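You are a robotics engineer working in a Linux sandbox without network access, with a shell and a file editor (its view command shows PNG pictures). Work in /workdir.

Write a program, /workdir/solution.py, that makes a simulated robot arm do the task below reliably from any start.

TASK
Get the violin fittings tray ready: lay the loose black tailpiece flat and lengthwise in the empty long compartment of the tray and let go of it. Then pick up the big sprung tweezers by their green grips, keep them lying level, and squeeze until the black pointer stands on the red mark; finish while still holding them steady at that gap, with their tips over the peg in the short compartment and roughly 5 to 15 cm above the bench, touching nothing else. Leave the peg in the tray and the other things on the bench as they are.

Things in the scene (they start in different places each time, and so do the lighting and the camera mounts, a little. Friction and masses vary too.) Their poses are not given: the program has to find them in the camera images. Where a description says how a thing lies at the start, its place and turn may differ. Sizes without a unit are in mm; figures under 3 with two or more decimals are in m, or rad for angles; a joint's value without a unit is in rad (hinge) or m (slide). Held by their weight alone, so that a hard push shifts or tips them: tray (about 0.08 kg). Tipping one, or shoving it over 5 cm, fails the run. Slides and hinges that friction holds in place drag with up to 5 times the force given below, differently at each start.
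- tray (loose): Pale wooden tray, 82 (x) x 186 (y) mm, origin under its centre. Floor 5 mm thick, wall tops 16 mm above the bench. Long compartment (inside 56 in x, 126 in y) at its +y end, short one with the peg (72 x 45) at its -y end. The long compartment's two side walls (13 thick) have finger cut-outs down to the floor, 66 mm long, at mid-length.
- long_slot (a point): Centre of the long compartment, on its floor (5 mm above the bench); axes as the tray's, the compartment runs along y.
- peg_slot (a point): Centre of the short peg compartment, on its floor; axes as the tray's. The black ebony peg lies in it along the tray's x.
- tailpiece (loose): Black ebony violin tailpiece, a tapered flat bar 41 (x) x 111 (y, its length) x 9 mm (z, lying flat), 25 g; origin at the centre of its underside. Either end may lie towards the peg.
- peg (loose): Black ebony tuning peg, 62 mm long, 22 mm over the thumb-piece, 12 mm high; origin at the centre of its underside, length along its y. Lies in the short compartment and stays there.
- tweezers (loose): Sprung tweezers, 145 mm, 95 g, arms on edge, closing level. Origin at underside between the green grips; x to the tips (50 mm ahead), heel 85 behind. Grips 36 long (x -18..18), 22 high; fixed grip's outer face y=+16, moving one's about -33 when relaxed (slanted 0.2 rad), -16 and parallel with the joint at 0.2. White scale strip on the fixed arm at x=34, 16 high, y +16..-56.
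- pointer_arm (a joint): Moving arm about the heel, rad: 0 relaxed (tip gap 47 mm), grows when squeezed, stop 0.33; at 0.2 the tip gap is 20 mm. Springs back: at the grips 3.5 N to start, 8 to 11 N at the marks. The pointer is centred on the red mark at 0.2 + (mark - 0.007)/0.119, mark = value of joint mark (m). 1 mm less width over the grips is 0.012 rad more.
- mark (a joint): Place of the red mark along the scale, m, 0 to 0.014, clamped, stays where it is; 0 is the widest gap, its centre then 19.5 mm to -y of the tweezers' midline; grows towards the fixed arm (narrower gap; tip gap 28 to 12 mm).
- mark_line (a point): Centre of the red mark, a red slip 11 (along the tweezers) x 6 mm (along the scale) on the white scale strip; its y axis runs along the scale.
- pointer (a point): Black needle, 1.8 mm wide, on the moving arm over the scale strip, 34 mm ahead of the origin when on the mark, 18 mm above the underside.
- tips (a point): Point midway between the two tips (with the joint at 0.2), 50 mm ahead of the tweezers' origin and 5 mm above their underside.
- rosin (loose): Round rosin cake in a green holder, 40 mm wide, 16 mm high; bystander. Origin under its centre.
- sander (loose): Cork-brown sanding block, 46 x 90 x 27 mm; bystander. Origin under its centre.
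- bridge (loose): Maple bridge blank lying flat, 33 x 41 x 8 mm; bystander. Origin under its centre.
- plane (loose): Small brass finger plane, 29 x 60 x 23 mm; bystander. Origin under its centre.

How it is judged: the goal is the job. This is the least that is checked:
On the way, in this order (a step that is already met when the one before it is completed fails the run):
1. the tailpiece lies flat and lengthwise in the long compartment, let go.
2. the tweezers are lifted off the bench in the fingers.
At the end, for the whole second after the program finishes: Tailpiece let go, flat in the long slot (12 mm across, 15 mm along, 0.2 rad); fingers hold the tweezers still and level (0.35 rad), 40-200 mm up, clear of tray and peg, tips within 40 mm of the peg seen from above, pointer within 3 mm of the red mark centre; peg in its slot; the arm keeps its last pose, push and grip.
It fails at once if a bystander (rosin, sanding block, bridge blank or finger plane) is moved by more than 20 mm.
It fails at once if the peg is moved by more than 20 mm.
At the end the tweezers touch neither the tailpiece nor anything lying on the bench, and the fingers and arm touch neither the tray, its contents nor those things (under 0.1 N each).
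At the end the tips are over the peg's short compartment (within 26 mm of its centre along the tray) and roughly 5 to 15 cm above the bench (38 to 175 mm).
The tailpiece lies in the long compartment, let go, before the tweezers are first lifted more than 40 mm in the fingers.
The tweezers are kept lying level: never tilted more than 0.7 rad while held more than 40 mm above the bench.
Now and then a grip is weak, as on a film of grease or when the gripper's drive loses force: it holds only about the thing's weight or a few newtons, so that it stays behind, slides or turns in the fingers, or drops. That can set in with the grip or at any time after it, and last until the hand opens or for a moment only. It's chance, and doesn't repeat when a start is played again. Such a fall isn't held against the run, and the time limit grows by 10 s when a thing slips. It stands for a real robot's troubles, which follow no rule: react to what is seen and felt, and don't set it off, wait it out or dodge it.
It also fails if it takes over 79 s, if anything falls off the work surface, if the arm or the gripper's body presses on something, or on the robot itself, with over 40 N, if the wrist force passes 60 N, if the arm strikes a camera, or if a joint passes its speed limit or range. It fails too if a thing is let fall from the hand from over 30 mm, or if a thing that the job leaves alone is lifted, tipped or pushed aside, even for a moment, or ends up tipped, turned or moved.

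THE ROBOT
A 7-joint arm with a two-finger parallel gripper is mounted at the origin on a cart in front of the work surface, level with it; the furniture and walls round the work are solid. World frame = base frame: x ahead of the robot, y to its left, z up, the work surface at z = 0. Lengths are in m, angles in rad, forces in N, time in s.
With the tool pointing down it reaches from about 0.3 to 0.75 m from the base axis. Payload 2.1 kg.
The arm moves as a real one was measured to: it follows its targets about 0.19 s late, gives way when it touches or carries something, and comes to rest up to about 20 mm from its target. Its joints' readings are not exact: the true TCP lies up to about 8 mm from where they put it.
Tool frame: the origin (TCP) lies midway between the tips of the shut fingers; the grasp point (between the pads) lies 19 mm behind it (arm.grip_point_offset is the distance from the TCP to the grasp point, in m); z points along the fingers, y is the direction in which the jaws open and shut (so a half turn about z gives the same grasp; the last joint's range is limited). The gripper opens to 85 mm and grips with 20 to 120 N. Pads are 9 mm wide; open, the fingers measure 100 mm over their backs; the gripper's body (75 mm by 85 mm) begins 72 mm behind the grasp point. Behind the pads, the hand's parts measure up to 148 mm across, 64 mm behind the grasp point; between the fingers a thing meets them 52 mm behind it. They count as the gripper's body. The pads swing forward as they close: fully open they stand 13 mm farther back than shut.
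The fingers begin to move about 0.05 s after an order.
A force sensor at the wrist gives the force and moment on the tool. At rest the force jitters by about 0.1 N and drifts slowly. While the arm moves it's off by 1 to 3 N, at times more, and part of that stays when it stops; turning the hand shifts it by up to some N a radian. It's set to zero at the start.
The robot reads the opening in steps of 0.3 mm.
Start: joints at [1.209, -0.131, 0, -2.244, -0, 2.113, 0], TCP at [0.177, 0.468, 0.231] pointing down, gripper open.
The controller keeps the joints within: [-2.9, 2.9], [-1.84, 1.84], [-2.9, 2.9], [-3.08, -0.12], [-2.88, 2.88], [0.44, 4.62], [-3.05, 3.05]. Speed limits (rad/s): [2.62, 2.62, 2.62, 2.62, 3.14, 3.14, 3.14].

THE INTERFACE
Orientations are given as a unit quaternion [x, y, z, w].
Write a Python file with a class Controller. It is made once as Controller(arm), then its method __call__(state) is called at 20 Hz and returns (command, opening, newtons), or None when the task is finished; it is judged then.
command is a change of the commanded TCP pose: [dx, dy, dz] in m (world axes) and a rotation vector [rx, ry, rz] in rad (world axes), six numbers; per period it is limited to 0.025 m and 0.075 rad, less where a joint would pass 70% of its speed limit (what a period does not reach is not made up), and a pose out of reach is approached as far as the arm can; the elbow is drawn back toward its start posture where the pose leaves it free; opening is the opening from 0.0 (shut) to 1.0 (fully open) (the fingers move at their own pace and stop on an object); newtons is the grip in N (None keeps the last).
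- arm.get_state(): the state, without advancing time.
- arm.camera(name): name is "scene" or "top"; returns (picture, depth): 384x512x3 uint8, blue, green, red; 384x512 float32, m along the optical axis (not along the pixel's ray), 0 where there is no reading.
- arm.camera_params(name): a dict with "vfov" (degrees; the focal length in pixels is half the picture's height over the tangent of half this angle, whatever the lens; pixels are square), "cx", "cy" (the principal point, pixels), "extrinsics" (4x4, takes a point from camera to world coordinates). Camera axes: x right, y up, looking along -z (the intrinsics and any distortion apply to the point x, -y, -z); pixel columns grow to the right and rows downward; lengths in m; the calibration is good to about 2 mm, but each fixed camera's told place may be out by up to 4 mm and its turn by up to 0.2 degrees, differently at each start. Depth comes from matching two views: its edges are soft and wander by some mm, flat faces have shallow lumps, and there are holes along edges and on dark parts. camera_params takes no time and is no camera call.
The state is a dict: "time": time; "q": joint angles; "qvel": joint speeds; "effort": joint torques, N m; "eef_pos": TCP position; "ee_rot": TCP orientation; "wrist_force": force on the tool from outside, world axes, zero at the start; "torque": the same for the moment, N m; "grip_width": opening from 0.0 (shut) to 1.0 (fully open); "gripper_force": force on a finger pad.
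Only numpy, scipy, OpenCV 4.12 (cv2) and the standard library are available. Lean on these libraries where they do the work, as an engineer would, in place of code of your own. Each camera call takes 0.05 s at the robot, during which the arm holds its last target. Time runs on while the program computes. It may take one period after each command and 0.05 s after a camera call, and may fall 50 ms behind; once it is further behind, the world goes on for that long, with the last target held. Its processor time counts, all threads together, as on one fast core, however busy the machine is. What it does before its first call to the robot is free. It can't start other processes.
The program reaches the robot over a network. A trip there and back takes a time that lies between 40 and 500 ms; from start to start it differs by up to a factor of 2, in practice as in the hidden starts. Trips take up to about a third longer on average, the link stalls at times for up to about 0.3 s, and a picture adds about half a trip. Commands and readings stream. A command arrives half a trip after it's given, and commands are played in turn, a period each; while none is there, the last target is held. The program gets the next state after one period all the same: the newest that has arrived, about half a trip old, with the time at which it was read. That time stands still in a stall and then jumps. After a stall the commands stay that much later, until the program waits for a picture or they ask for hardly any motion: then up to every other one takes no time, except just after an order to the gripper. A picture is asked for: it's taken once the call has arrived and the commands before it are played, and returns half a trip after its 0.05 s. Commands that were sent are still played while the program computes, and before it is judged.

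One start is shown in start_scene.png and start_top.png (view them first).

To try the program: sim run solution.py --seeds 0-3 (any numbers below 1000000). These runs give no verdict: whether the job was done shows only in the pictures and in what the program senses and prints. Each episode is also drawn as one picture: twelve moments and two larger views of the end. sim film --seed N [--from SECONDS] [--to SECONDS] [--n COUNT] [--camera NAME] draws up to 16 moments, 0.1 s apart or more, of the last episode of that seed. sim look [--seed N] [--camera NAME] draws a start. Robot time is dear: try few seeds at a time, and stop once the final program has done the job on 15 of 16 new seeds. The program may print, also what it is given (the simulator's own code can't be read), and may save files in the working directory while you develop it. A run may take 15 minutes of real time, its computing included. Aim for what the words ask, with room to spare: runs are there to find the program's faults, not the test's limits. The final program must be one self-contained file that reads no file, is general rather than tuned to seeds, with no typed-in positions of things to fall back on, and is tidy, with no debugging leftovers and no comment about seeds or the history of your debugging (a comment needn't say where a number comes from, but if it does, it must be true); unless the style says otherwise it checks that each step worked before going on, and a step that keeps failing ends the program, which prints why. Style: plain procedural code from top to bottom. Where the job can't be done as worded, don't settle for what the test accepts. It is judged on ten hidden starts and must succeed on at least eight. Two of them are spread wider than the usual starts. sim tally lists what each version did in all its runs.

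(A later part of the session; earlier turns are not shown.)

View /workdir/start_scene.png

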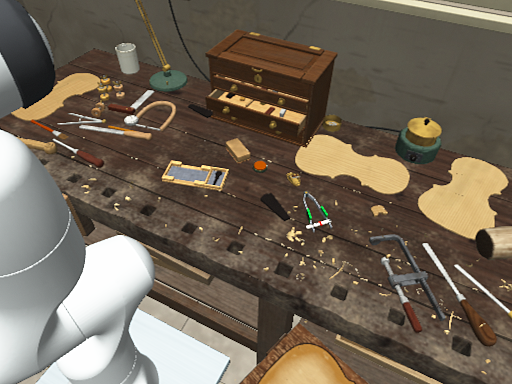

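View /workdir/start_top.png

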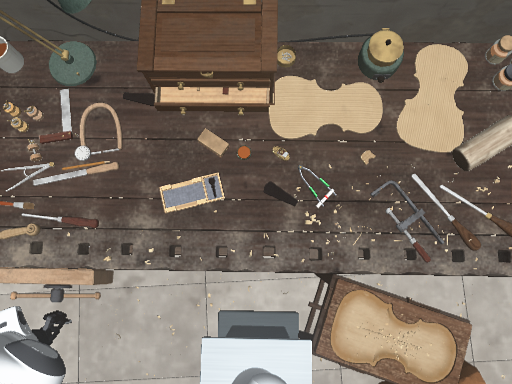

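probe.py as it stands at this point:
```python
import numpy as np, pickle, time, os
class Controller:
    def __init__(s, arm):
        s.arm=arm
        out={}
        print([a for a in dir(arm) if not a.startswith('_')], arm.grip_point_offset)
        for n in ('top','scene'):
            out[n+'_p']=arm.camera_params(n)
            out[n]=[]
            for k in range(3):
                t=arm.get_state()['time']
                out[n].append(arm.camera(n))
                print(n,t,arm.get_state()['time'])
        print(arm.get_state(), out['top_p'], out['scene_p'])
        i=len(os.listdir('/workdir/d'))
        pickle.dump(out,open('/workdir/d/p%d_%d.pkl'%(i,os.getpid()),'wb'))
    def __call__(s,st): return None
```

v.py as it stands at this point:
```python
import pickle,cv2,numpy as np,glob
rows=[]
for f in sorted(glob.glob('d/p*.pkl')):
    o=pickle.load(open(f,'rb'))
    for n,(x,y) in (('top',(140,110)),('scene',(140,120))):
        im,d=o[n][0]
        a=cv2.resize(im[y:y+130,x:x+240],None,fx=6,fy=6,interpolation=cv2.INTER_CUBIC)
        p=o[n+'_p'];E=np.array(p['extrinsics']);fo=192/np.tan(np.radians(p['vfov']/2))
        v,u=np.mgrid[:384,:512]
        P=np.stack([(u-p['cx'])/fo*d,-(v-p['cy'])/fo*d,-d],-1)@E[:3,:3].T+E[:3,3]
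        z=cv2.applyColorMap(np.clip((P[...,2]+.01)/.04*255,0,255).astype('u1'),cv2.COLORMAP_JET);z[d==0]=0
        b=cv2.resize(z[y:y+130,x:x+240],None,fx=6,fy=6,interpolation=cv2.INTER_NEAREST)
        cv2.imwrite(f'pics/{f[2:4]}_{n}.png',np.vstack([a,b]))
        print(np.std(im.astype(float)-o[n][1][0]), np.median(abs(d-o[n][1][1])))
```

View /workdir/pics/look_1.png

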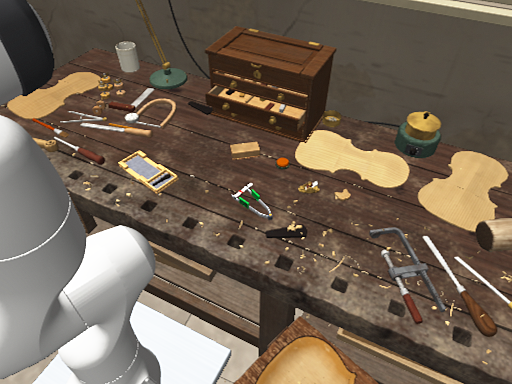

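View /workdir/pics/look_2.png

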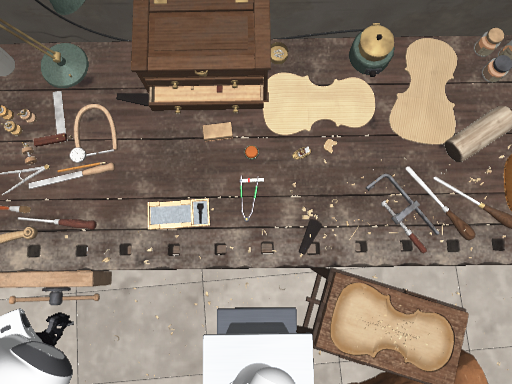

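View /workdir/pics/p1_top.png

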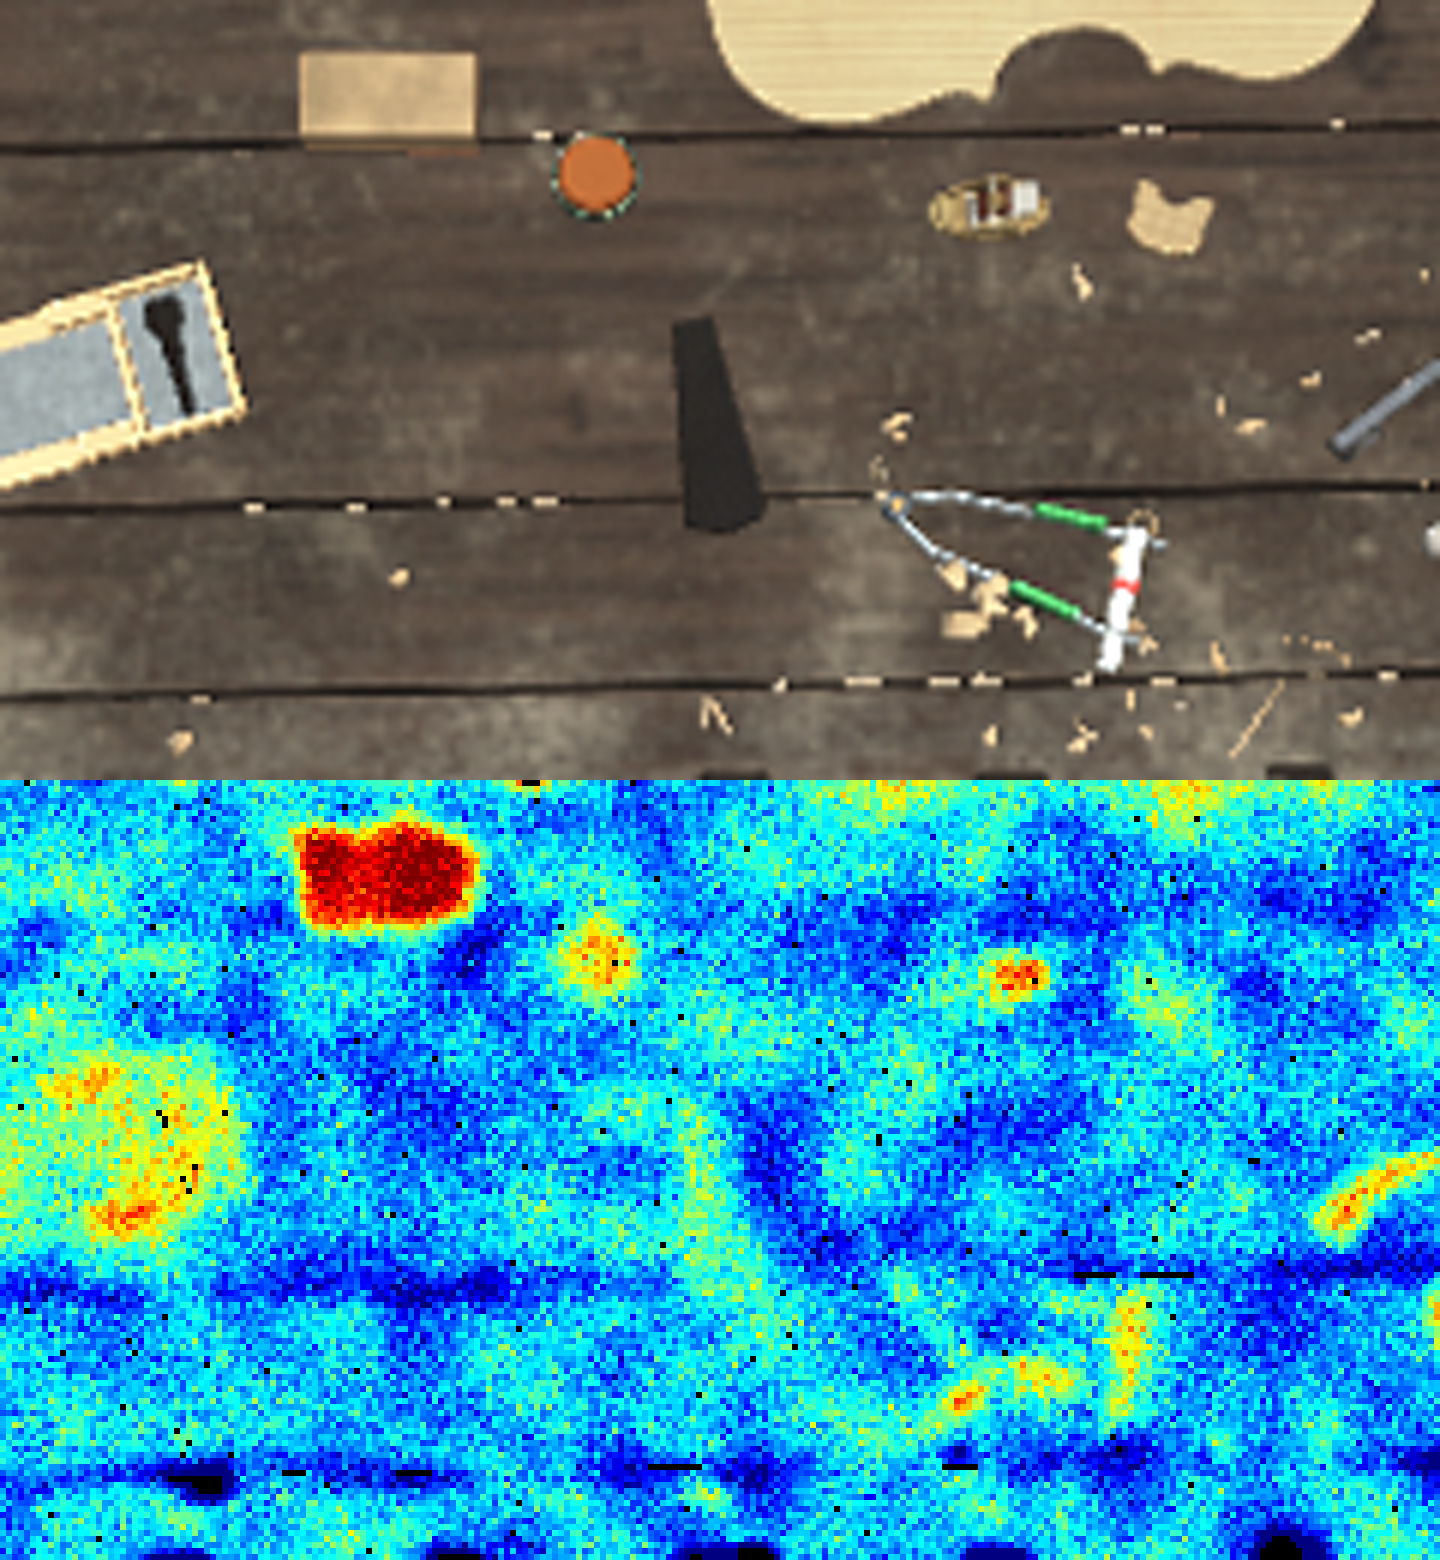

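```bash
cd /workdir; mkdir -p s; cat > probe.py <<'E'
import numpy as np, pickle, time, os
class Controller:
    def __init__(s, arm):
        out={}
        for n in ('top','scene'):
            out[n+'_p']=arm.camera_params(n)
            out[n]=arm.camera(n)
        f='/workdir/s/%d.pkl'%os.getpid(); print(f)
        pickle.dump(out,open(f,'wb'))
    def __call__(s,st): return None
E
sim run probe.py --seeds 0-29 > log; python3 - <<'E'
import re,os
for s,f in re.findall(r'seed (\d+):.*?(/workdir/s/\d+.pkl)',open('log').read(),re.S): os.rename(f,f's/s{int(s):02d}.pkl')
E
grep ran log | tr '\n' ' '
cat > v.py <<'E'
import pickle,cv2,numpy as np,glob
ims=[]
for f in sorted(glob.glob('s/s*.pkl')):
    o=pickle.load(open(f,'rb'))
    a=cv2.resize(o['top'][0][110:270,120:400],None,fx=1.4,fy=1.4,interpolation=cv2.INTER_CUBIC)
    cv2.putText(a,f[3:5],(5,15),0,.5,(0,255,255));ims.append(a)
cv2.imwrite('pics/all.png',np.vstack([np.hstack(ims[i:i+5]) for i in range(0,30,5)]))
E
python3 v.py
```

View /workdir/pics/all.png

```text
seed 0: ran (1.98 s) seed 1: ran (2.29 s) seed 2: ran (2.4 s) seed 3: ran (1.94 s) seed 4: ran (2.15 s) seed 5: ran (2.37 s) seed 6: ran (2.2 s) seed 7: ran (1.99 s) seed 8: ran (2.13 s) seed 9: ran (2.27 s) seed 10: ran (2.23 s) seed 11: ran (1.97 s) seed 12: ran (1.97 s) seed 13: ran (2.41 s) seed 14: ran (2.18 s) seed 15: ran (2.2 s) seed 16: ran (2.23 s) seed 17: ran (2.13 s) seed 18: ran (2.23 s) seed 19: ran (2.09 s) seed 20: ran (2.23 s) seed 21: ran (2.08 s) seed 22: ran (2.01 s) seed 23: ran (2.14 s) seed 24: ran (2.24 s) seed 25: ran (1.99 s) seed 26: ran (2.1 s) seed 27: ran (2.3 s) seed 28: ran (2.29 s) seed 29: ran (2.17 s)
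```

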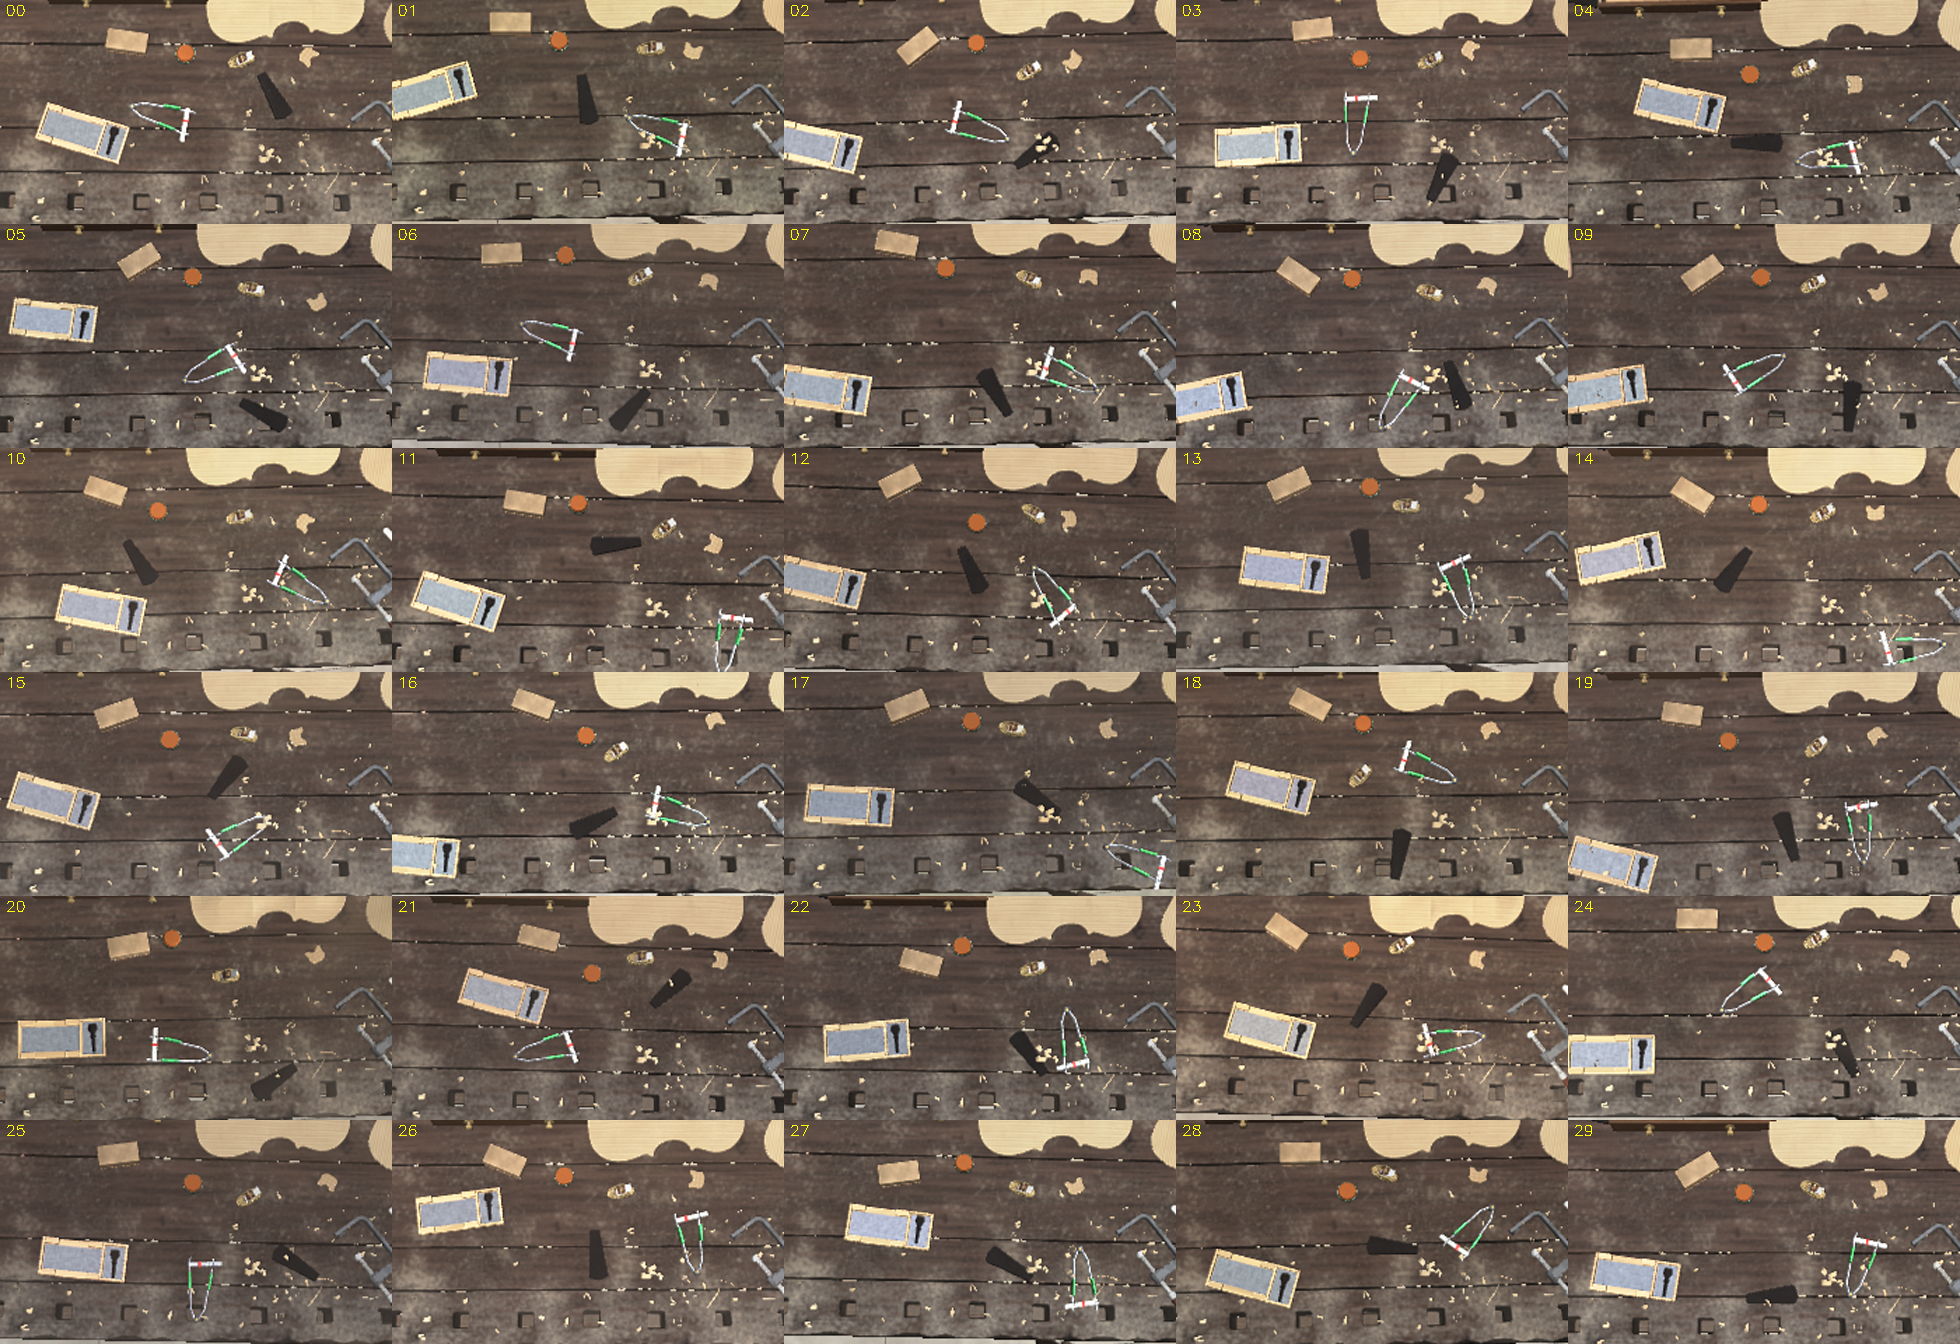

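```bash
cd /workdir; cat > c.py <<'E'
import pickle,cv2,numpy as np,glob,time
def proj(p,P):
    E=np.array(p['extrinsics']);f=192/np.tan(np.radians(p['vfov']/2))
    c=(P-E[:3,3])@E[:3,:3]
    return np.stack([p['cx']+f*c[...,0]/-c[...,2],p['cy']-f*c[...,1]/-c[...,2]],-1)
def patch(im,p,pose,z,xs,ys,interp=cv2.INTER_LINEAR):
    X,Y=np.meshgrid(xs,ys);c,s=np.cos(pose[2]),np.sin(pose[2])
    uv=proj(p,np.stack([pose[0]+c*X-s*Y,pose[1]+s*X+c*Y,X*0+z],-1)).astype('f4')
    return cv2.remap(im,uv[...,0],uv[...,1],interp)
xs=np.arange(.22,.75,.002);ys=np.arange(-.5,.55,.002)
def search(feat,fn,R):
    g=np.arange(-R,R+1)*.002;X,Y=np.meshgrid(g,g);best=(-1e9,)
    for a in np.arange(0,2*np.pi,np.pi/60):
        c,s=np.cos(a),np.sin(a);T=fn(1000*(c*X+s*Y),1000*(-s*X+c*Y)).astype('f4')
        r=cv2.filter2D(feat,-1,T);_,m,_,l=cv2.minMaxLoc(r)
        if m>best[0]:best=(m,xs[l[0]],ys[l[1]],a)
    return best
def tail(x,y):
    d=np.maximum(abs(x)-(15.5+y*.1),abs(y)-55);return (d<0)*1.-(d>0)*(d<8)*.7
def tw(x,y):
    return (abs(x)<18)*((abs(y-13.5)<3)|(abs(y+30.5+.2*x)<3))*1.
if __name__=='__main__':
  A=[];B=[];res={}
  for f in sorted(glob.glob('s/s*.pkl')):
    o=pickle.load(open(f,'rb'));im=o['top'][0].astype('f4');p=o['top_p']
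    r=patch(im,p,(0,0,0),.009,xs,ys);g=r.mean(-1);med=np.median(g[150:350,50:200])
    b=search(np.clip((.78-g/med)/.15,-1,1).astype('f4')*(xs>.3)*(xs<.62).astype('f4'),tail,35)
    r=patch(im,p,(0,0,0),.02,xs,ys)
    t=search(np.clip(r[...,1]-np.maximum(r[...,0],r[...,2])-15,0,50),tw,25)
    print(f,med,np.round(b,3),np.round(t,3));res[f]=(b,t)
    A.append(np.vstack([patch(o[n][0],o[n+'_p'],b[1:],.009,np.arange(-45,45,.5)/1e3,np.arange(-75,75,.5)/1e3) for n in('top','scene')]))
    B.append(np.vstack([patch(o[n][0],o[n+'_p'],t[1:],.018,np.arange(-100,70,.5)/1e3,np.arange(30,-70,-.5)/1e3) for n in('top','scene')]))
  cv2.imwrite('pics/a.png',np.clip(np.vstack([np.hstack(A[i:i+10]) for i in range(0,30,10)])*2.,0,255))
  cv2.imwrite('pics/b.png',np.vstack([np.hstack(B[i:i+6]) for i in range(0,30,6)]))
  pickle.dump(res,open('res.pkl','wb'))
E
python3 c.py
```

View /workdir/pics/a.png

View /workdir/pics/b.png

```text
s/s00.pkl 98.967445 [ 5.65811e+02  3.30000e-01 -1.76000e-01  2.82700e+00] [5.103386e+03 5.920000e-01 5.000000e-02 4.503000e+00]
s/s01.pkl 88.0804 [ 7.96595e+02  5.90000e-01 -2.20000e-02  1.72800e+00] [ 4.77932e+03  5.26000e-01 -1.94000e-01  4.39800e+00]
s/s02.pkl 93.22786 [ 6.72826e+02  4.86000e-01 -1.38000e-01  3.71800e+00] [4.92698e+03 5.38000e-01 4.00000e-03 1.25700e+00]
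s/s03.pkl 96.549484 [ 1.068953e+03  4.320000e-01 -1.620000e-01  4.241000e+00] [4.246389e+03 5.700000e-01 2.600000e-02 0.000000e+00]
s/s04.pkl 86.93229 [ 8.4346e+02  5.3400e-01 -8.0000e-03  3.1420e+00] [ 4.932494e+03  5.080000e-01 -1.740000e-01  4.869000e+00]
s/s05.pkl 82.90007 [ 1.143589e+03  4.140000e-01 -1.620000e-01  2.618000e+00] [ 3.881544e+03  5.320000e-01 -6.600000e-02  5.236000e+00]
s/s06.pkl 83.60466 [ 1.130559e+03  4.180000e-01 -1.220000e-01  8.380000e-01] [4.596223e+03 5.780000e-01 4.000000e-02 4.503000e+00]
s/s07.pkl 83.010414 [ 1.134029e+03  4.460000e-01 -7.400000e-02  5.236000e+00] [ 4.567067e+03  4.760000e-01 -2.120000e-01  1.257000e+00]
s/s08.pkl 87.49202 [ 1.02031e+03  4.78000e-01 -2.08000e-01  1.83300e+00] [ 4.733109e+03  4.620000e-01 -8.200000e-02  5.760000e+00]
s/s09.pkl 84.61589 [ 1.06993e+03  4.34000e-01 -1.90000e-01  4.60800e+00] [4.111915e+03 4.940000e-01 2.000000e-02 2.147000e+00]
s/s10.pkl 101.0109 [9.12011e+02 5.78000e-01 8.40000e-02 2.09400e+00] [ 4.758711e+03  5.180000e-01 -2.460000e-01  1.100000e+00]
s/s11.pkl 88.85872 [5.01423e+02 3.94000e-01 5.36000e-01 6.23100e+00] [ 5.056178e+03  4.440000e-01 -3.040000e-01  6.074000e+00]
s/s12.pkl 82.79004 [ 9.56885e+02  5.64000e-01 -6.00000e-03  2.04200e+00] [ 3.874247e+03  5.080000e-01 -1.980000e-01  3.875000e+00]
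s/s13.pkl 94.03874 [7.12043e+02 5.66000e-01 8.00000e-03 4.81700e+00] [ 4.197789e+03  5.180000e-01 -1.840000e-01  3.670000e-01]
s/s14.pkl 96.60726 [9.63319e+02 5.78000e-01 5.00000e-02 9.42000e-01] [ 4.426122e+03  3.980000e-01 -3.100000e-01  1.780000e+00]
s/s15.pkl 89.20589 [ 7.83414e+02  5.90000e-01 -7.20000e-02  3.97900e+00] [ 4.216688e+03  4.600000e-01 -9.600000e-02  2.147000e+00]
s/s16.pkl 92.833336 [ 1.040714e+03  4.900000e-01 -3.000000e-02  4.710000e-01] [ 4.907278e+03  5.040000e-01 -1.960000e-01  1.361000e+00]
s/s17.pkl 81.28418 [ 9.42175e+02  5.32000e-01 -1.40000e-01  5.65500e+00] [ 4.834895e+03  4.020000e-01 -3.560000e-01  4.398000e+00]
s/s18.pkl 90.60481 [ 1.114501e+03  4.280000e-01 -6.200000e-02  4.503000e+00] [ 5.035327e+03  6.140000e-01 -1.080000e-01  1.257000e+00]
s/s19.pkl 86.72656 [ 1.126773e+03  4.720000e-01 -7.000000e-02  4.974000e+00] [ 4.545405e+03  4.960000e-01 -2.160000e-01  1.050000e-01]
s/s20.pkl 83.36882 [ 9.6674e+02  4.2000e-01 -2.0600e-01  5.7600e-01] [4.607691e+03 4.800000e-01 1.800000e-02 1.466000e+00]
s/s21.pkl 87.70964 [ 4.28691e+02  3.36000e-01 -1.78000e-01  2.77500e+00] [4.641162e+03 5.240000e-01 5.000000e-02 5.079000e+00]
s/s22.pkl 83.873856 [ 1.036763e+03  5.000000e-01 -1.280000e-01  5.341000e+00] [ 4.728693e+03  5.160000e-01 -2.320000e-01  3.351000e+00]
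s/s23.pkl 100.25521 [ 8.27888e+02  5.74000e-01 -2.80000e-02  4.13600e+00] [ 4.954093e+03  4.980000e-01 -2.060000e-01  1.780000e+00]
s/s24.pkl 91.449875 [ 7.80456e+02  4.72000e-01 -1.76000e-01  5.13100e+00] [3.324783e+03 6.160000e-01 2.800000e-02 5.445000e+00]
s/s25.pkl 83.03499 [ 9.6609e+02  5.0600e-01 -2.5400e-01  5.7070e+00] [ 4.451931e+03  4.660000e-01 -3.600000e-02  0.000000e+00]
s/s26.pkl 91.8125 [ 1.053587e+03  5.360000e-01 -4.000000e-02  1.623000e+00] [ 4.904313e+03  5.760000e-01 -2.360000e-01  2.090000e-01]
s/s27.pkl 93.13574 [ 1.056351e+03  5.020000e-01 -1.020000e-01  5.760000e+00] [ 4.501862e+03  4.600000e-01 -2.700000e-01  3.299000e+00]
s/s28.pkl 84.27034 [ 1.0468e+03  5.4800e-01 -8.0000e-02  6.1780e+00] [ 4.350429e+03  5.660000e-01 -2.500000e-01  2.461000e+00]
s/s29.pkl 90.95557 [ 1.081282e+03  4.600000e-01 -3.000000e-02  3.246000e+00] [ 4.750549e+03  5.440000e-01 -2.160000e-01  6.074000e+00]
[ WARN:0@61.074] global loadsave.cpp:1063 imwrite_ Unsupported depth image for selected encoder is fallbacked to CV_8U.
```

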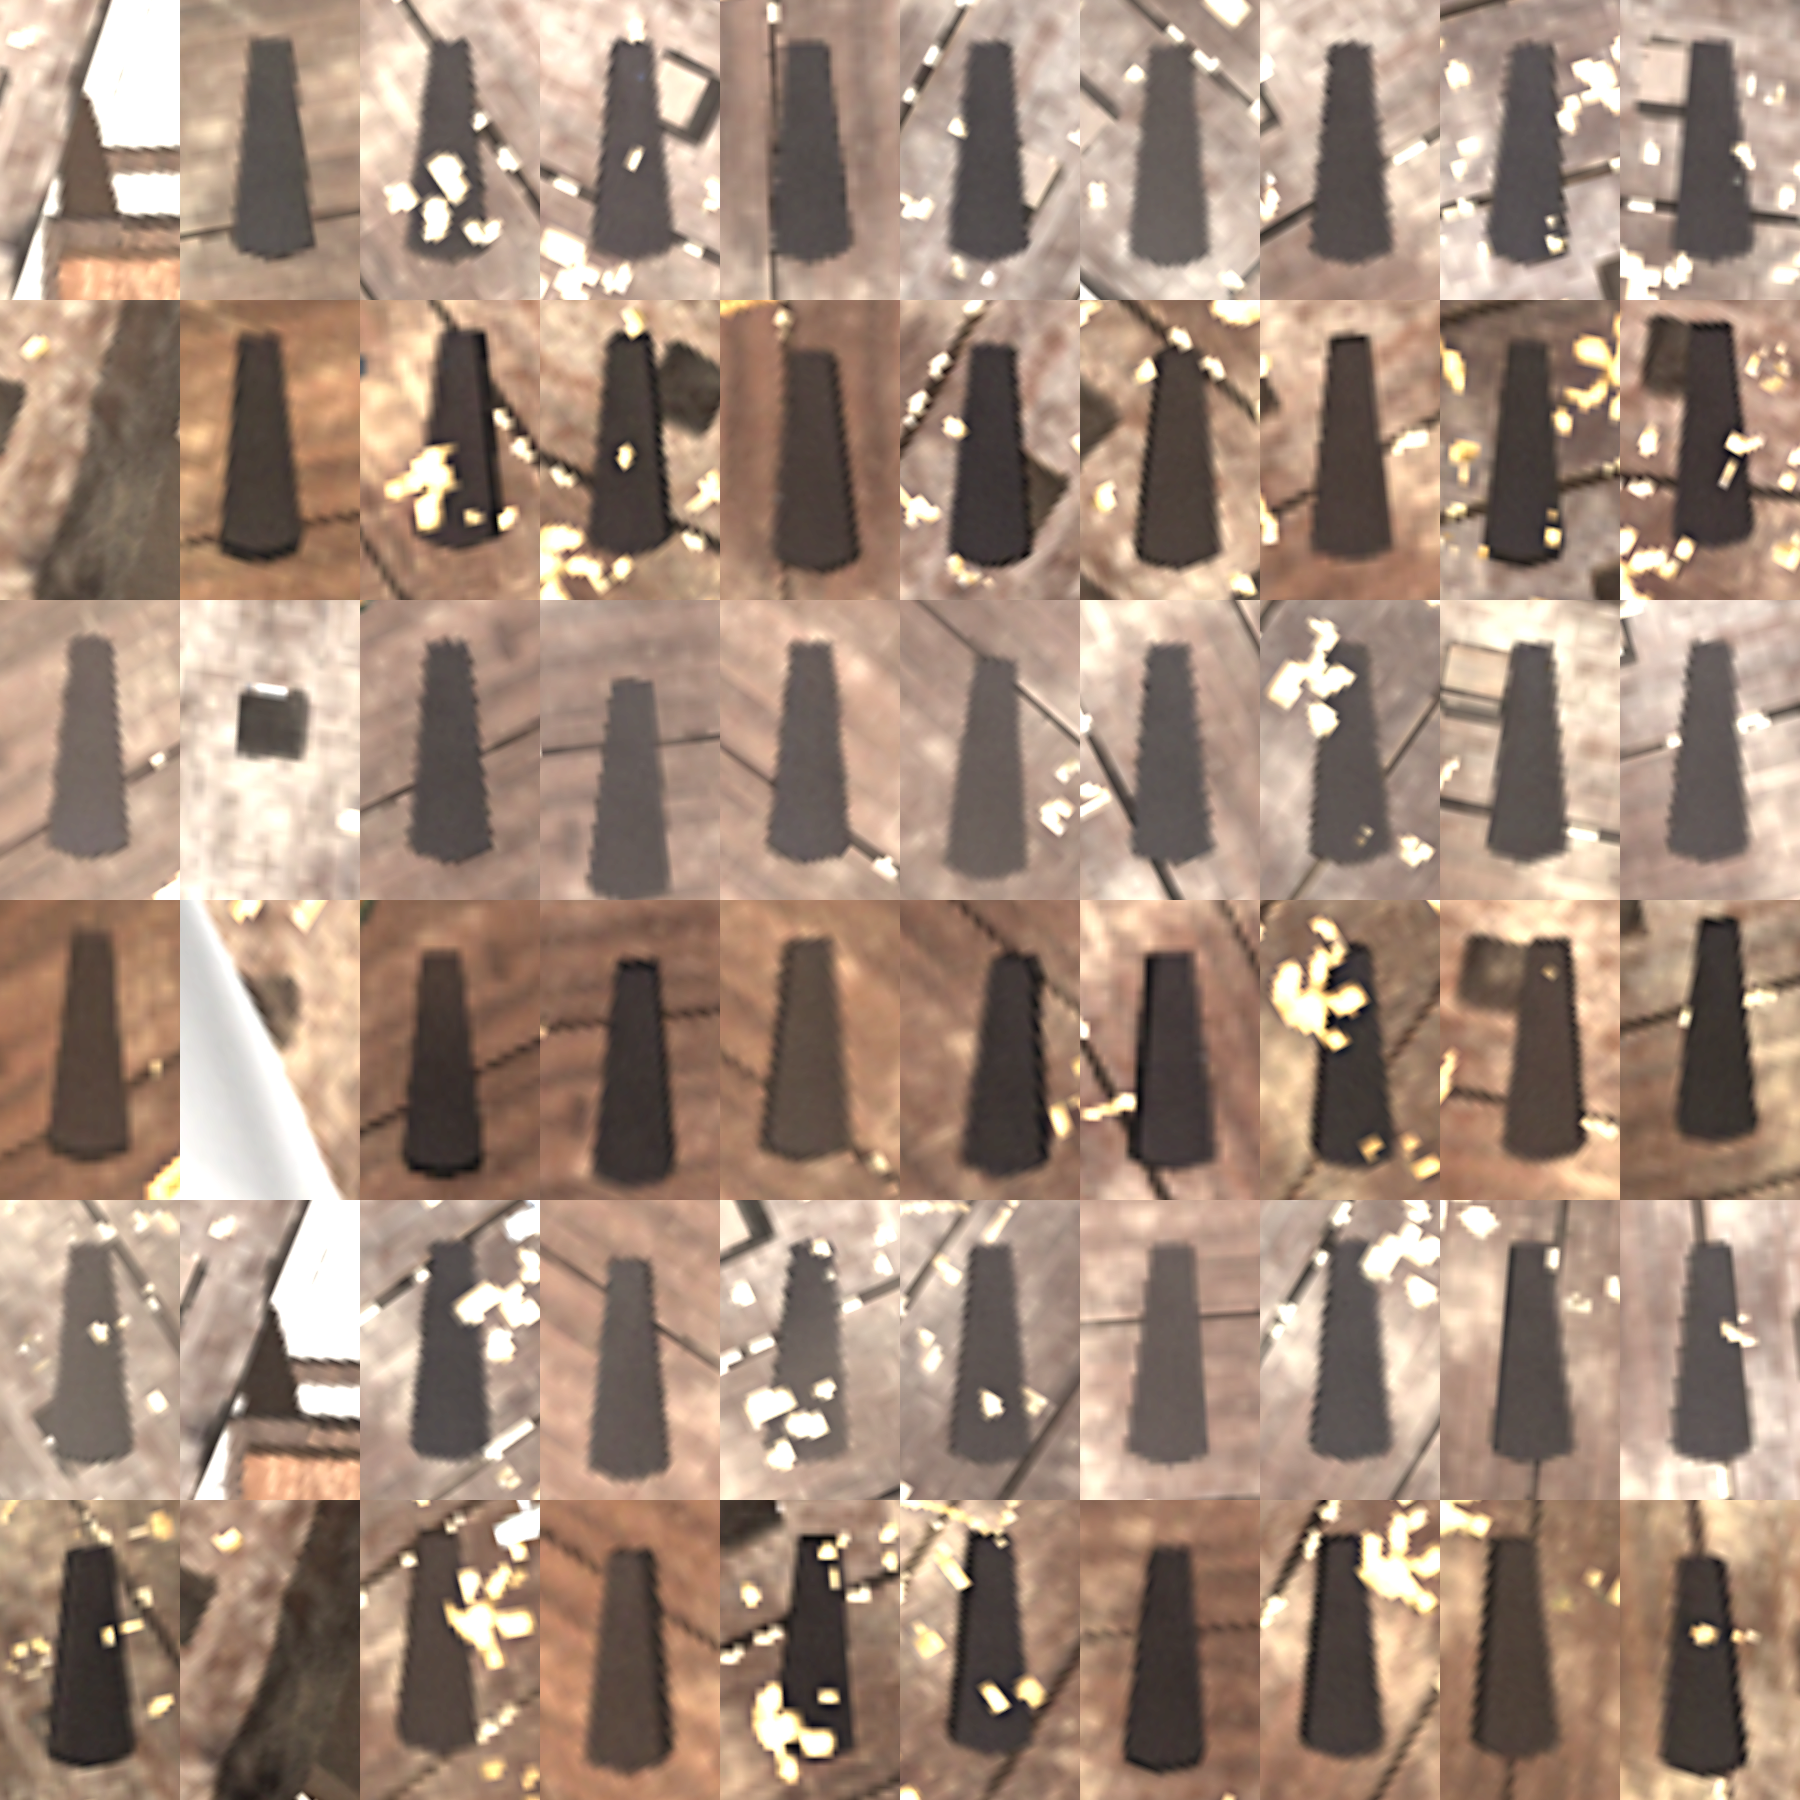

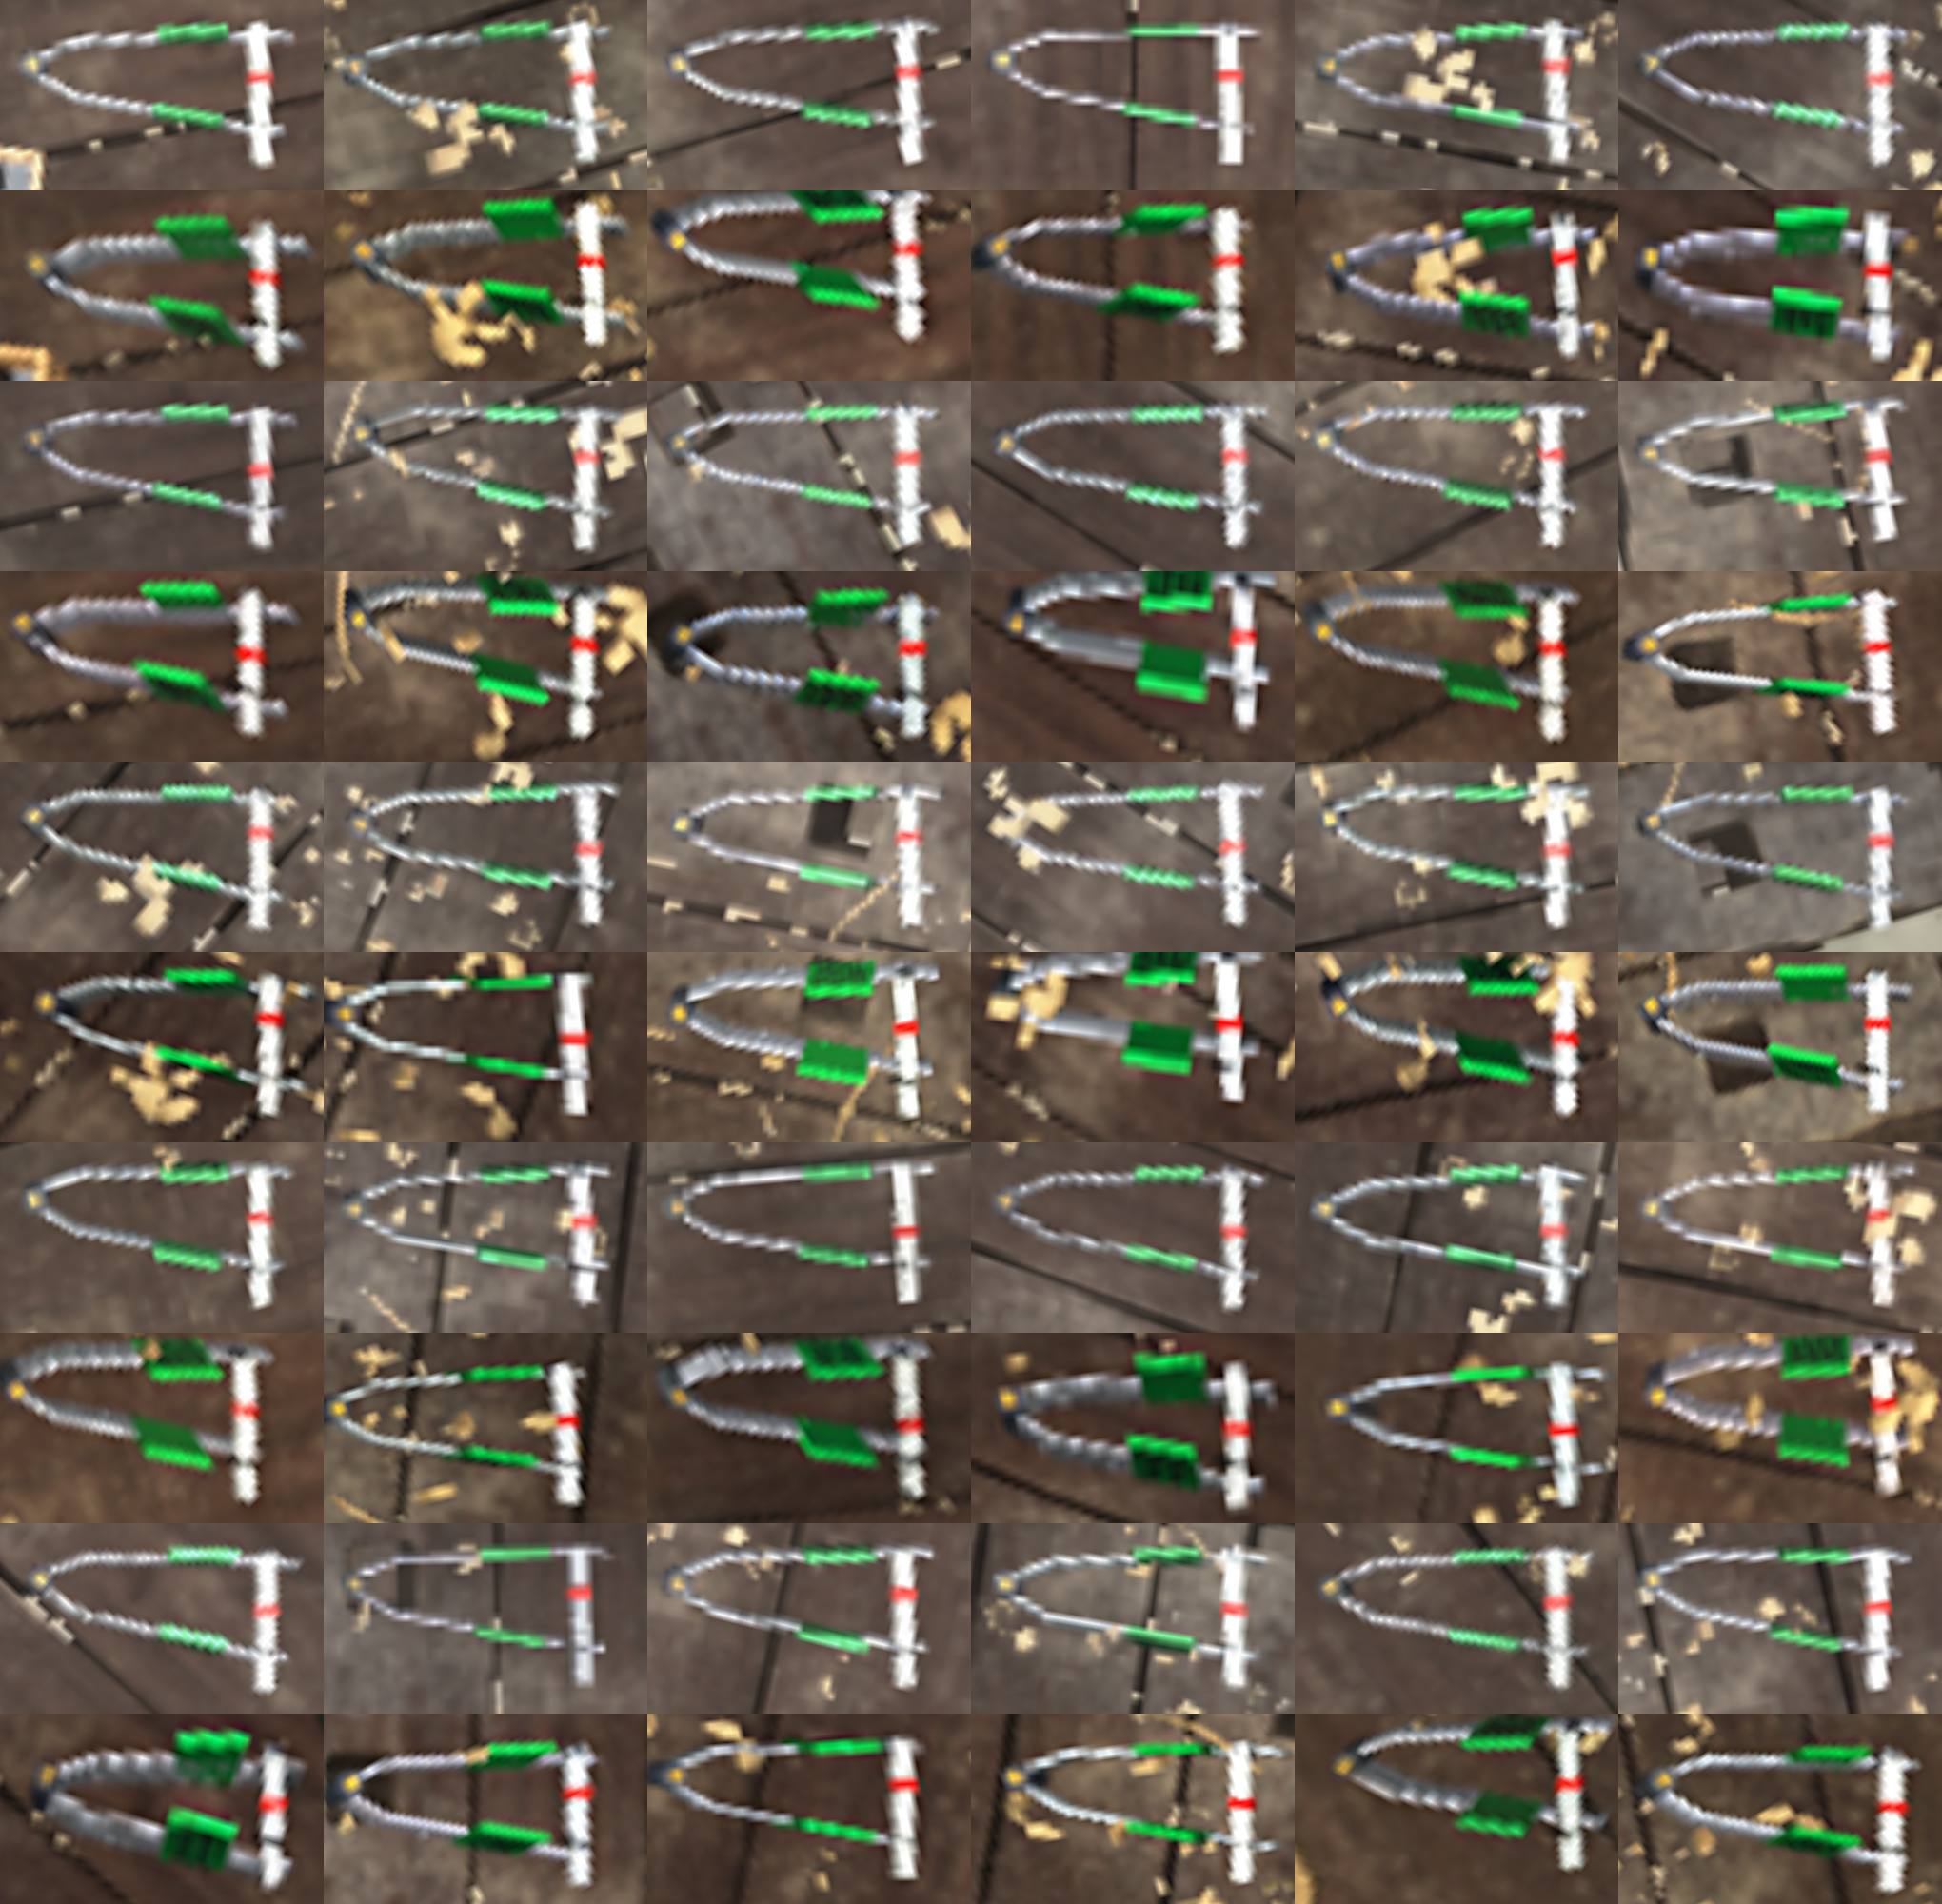

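```bash
cd /workdir; cat > e1.py <<'E'
import numpy as np, pickle
from scipy.spatial.transform import Rotation as Rot
L=[];PICS={}
class S: pass
def down(y): return Rot.from_euler('z',y)*Rot.from_euler('x',np.pi)
def tick(d=np.zeros(6)):
    S.p=S.p+d[:3];S.r=Rot.from_rotvec(d[3:])*S.r
    S.st=yield (d,S.o,S.n)
    L.append((S.p.copy(),S.r.as_quat(),S.o,dict(S.st),S.tag))
def wait(n):
    for i in range(n): yield from tick()
def move(p,yaw,v=.3):
    dp=np.array(p)-S.p;dr=(down(yaw)*S.r.inv()).as_rotvec()
    n=int(max(np.linalg.norm(dp)/v*1.57,np.linalg.norm(dr)/1.2*1.57,.4)/.05)
    for w in np.diff(.5-.5*np.cos(np.linspace(0,np.pi,n+1))): yield from tick(np.r_[dp,dr]*w)
def pic(arm,n):
    PICS[n]=(arm.camera('scene'),arm.camera('top'),arm.get_state())
def touch():
    f0=np.mean([l[3]['wrist_force'][2] for l in L[-5:]])
    for i in range(100):
        yield from tick(np.array([0,0,-.001,0,0,0]))
        if S.st['wrist_force'][2]-f0>5: break
    yield from wait(12)
def run(arm):
    S.p=S.st['eef_pos'].copy();S.r=Rot.from_quat(S.st['ee_rot']);S.o=1;S.n=30
    S.tag='go';yield from move([.59,-.022,.1],1.728-np.pi/2);yield from wait(30)
    S.o=.7;S.tag='down';yield from move([.59,-.022,.035],1.728-np.pi/2,.15);yield from wait(20)
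    pic(arm,'pre')
    S.tag='touch';yield from touch()
    S.tag='back';yield from move(S.p+[0,0,.012],1.728-np.pi/2);yield from wait(15)
    S.tag='close';S.o=0;yield from wait(20)
    S.tag='lift';yield from move(S.p+[0,0,.08],1.728-np.pi/2,.15)
    S.tag='go2';yield from move([.57,.33,.07],np.pi/2+.3);yield from wait(20)
    pic(arm,'hover')
    S.tag='steps'
    for d in ([.005,0,0],[.005,0,0],[-.005,0,0],[-.005,0,0],[0,.005,0],[0,-.005,0]):
        yield from move(S.p+d,np.pi/2+.3);yield from wait(12)
    S.tag='back2';yield from move([.59,.1,.05],np.pi/2);yield from wait(10);yield from touch()
    S.o=1;yield from wait(10);yield from move(S.p+[0,0,.1],np.pi/2)
    y=4.398-.1-np.pi;c=[.526-.008,-.194+.003]
    S.tag='go3';yield from move(c+[.08],y);yield from move(c+[.02],y,.1);yield from wait(12);pic(arm,'pre2')
    S.tag='touch2';yield from touch();yield from move(S.p+[0,0,.02],y);yield from wait(12)
    S.tag='squeeze'
    for o in (.6,.5,.45,.4,.376):
        S.o=o;yield from wait(10)
    S.tag='lift2';yield from move(S.p+[0,0,.1],y,.15);yield from wait(12);pic(arm,'lift')
    yield from move([.55,.2,.11],0.6);yield from wait(12);pic(arm,'end')
    yield from move([.3,-.2,.4],0.3);yield from wait(12);pic(arm,'near')
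    pickle.dump((L,PICS,arm.camera_params('scene'),arm.camera_params('top')),open('/workdir/e1.pkl','wb'))
class Controller:
    def __init__(s,arm): s.g=None;s.arm=arm
    def __call__(s,st):
        try:
            if s.g is None: S.st=st;s.g=run(s.arm);return next(s.g)
            return s.g.send(st)
        except StopIteration: return None
E
sim run e1.py --seeds 1; python3 -c "import matplotlib"; ls pics
```

```text
seed 1: ran (52.0 s)
  peaks (forces smoothed over 0.04 s; joint_speed as a share of its limit): {'wrist_N': 20.77, 'joint_speed': 0.32}
seed 1 drawn, picture: /workdir/pics/film_33_1.png
1 run
a.png
all.png
b.png
film_33_1.png
look_1.png
look_2.png
p0_scene.png
p0_top.png
p1_scene.png
p1_top.png
Traceback (most recent call last):
  File "<string>", line 1, in <module>
    import matplotlib
ModuleNotFoundError: No module named 'matplotlib'
```

View /workdir/pics/film_33_1.png

```bash
cd /workdir; cat > a1.py <<'E'
import pickle,numpy as np,cv2
from scipy.spatial.transform import Rotation as Rot
from c import proj
np.set_printoptions(precision=1,suppress=True,linewidth=200)
L,P,sp,tp=pickle.load(open('e1.pkl','rb'))
for i,(p,r,o,s,tag) in enumerate(L):
    if i%4==0 or (tag.startswith('touch') and i%2==0):
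        print(i,tag,'%.2f'%s['time'],p*1e3,(s['eef_pos']-p)*1e3,(Rot.from_quat(s['ee_rot'])*Rot.from_quat(r).inv()).as_rotvec()*1e3,s['wrist_force'],'%.1f %.1f %.1f'%(o*85,s['grip_width']*85,s['gripper_force']))
A=[]
for n,(sc,to,st) in P.items():
    col=[]
    for im,p in((sc[0],sp),(to[0],tp)):
        u=proj(p,st['eef_pos']);a=cv2.getRectSubPix(im,(100,100),tuple(np.round(u)+.5-[0,10]));col.append(cv2.resize(a,None,fx=6,fy=6,interpolation=cv2.INTER_CUBIC))
    A.append(col)
cv2.imwrite('pics/a.png',np.vstack([np.hstack([a[k] for a in A[i:i+3]]) for i,k in((0,0),(3,0),(1,1))]))
E
python3 a1.py
```

View /workdir/pics/a.png

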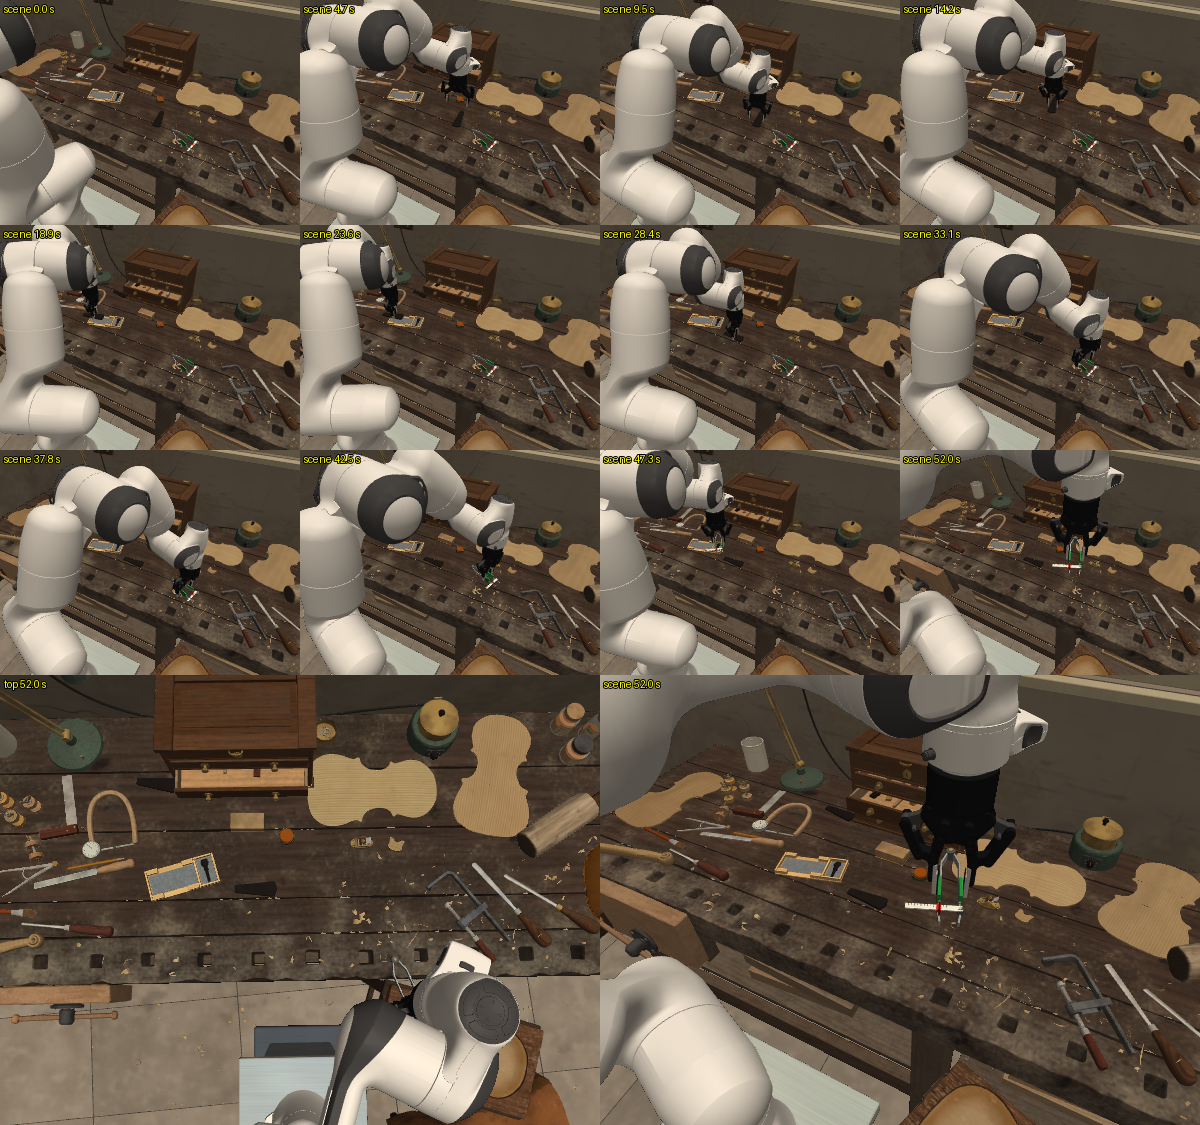

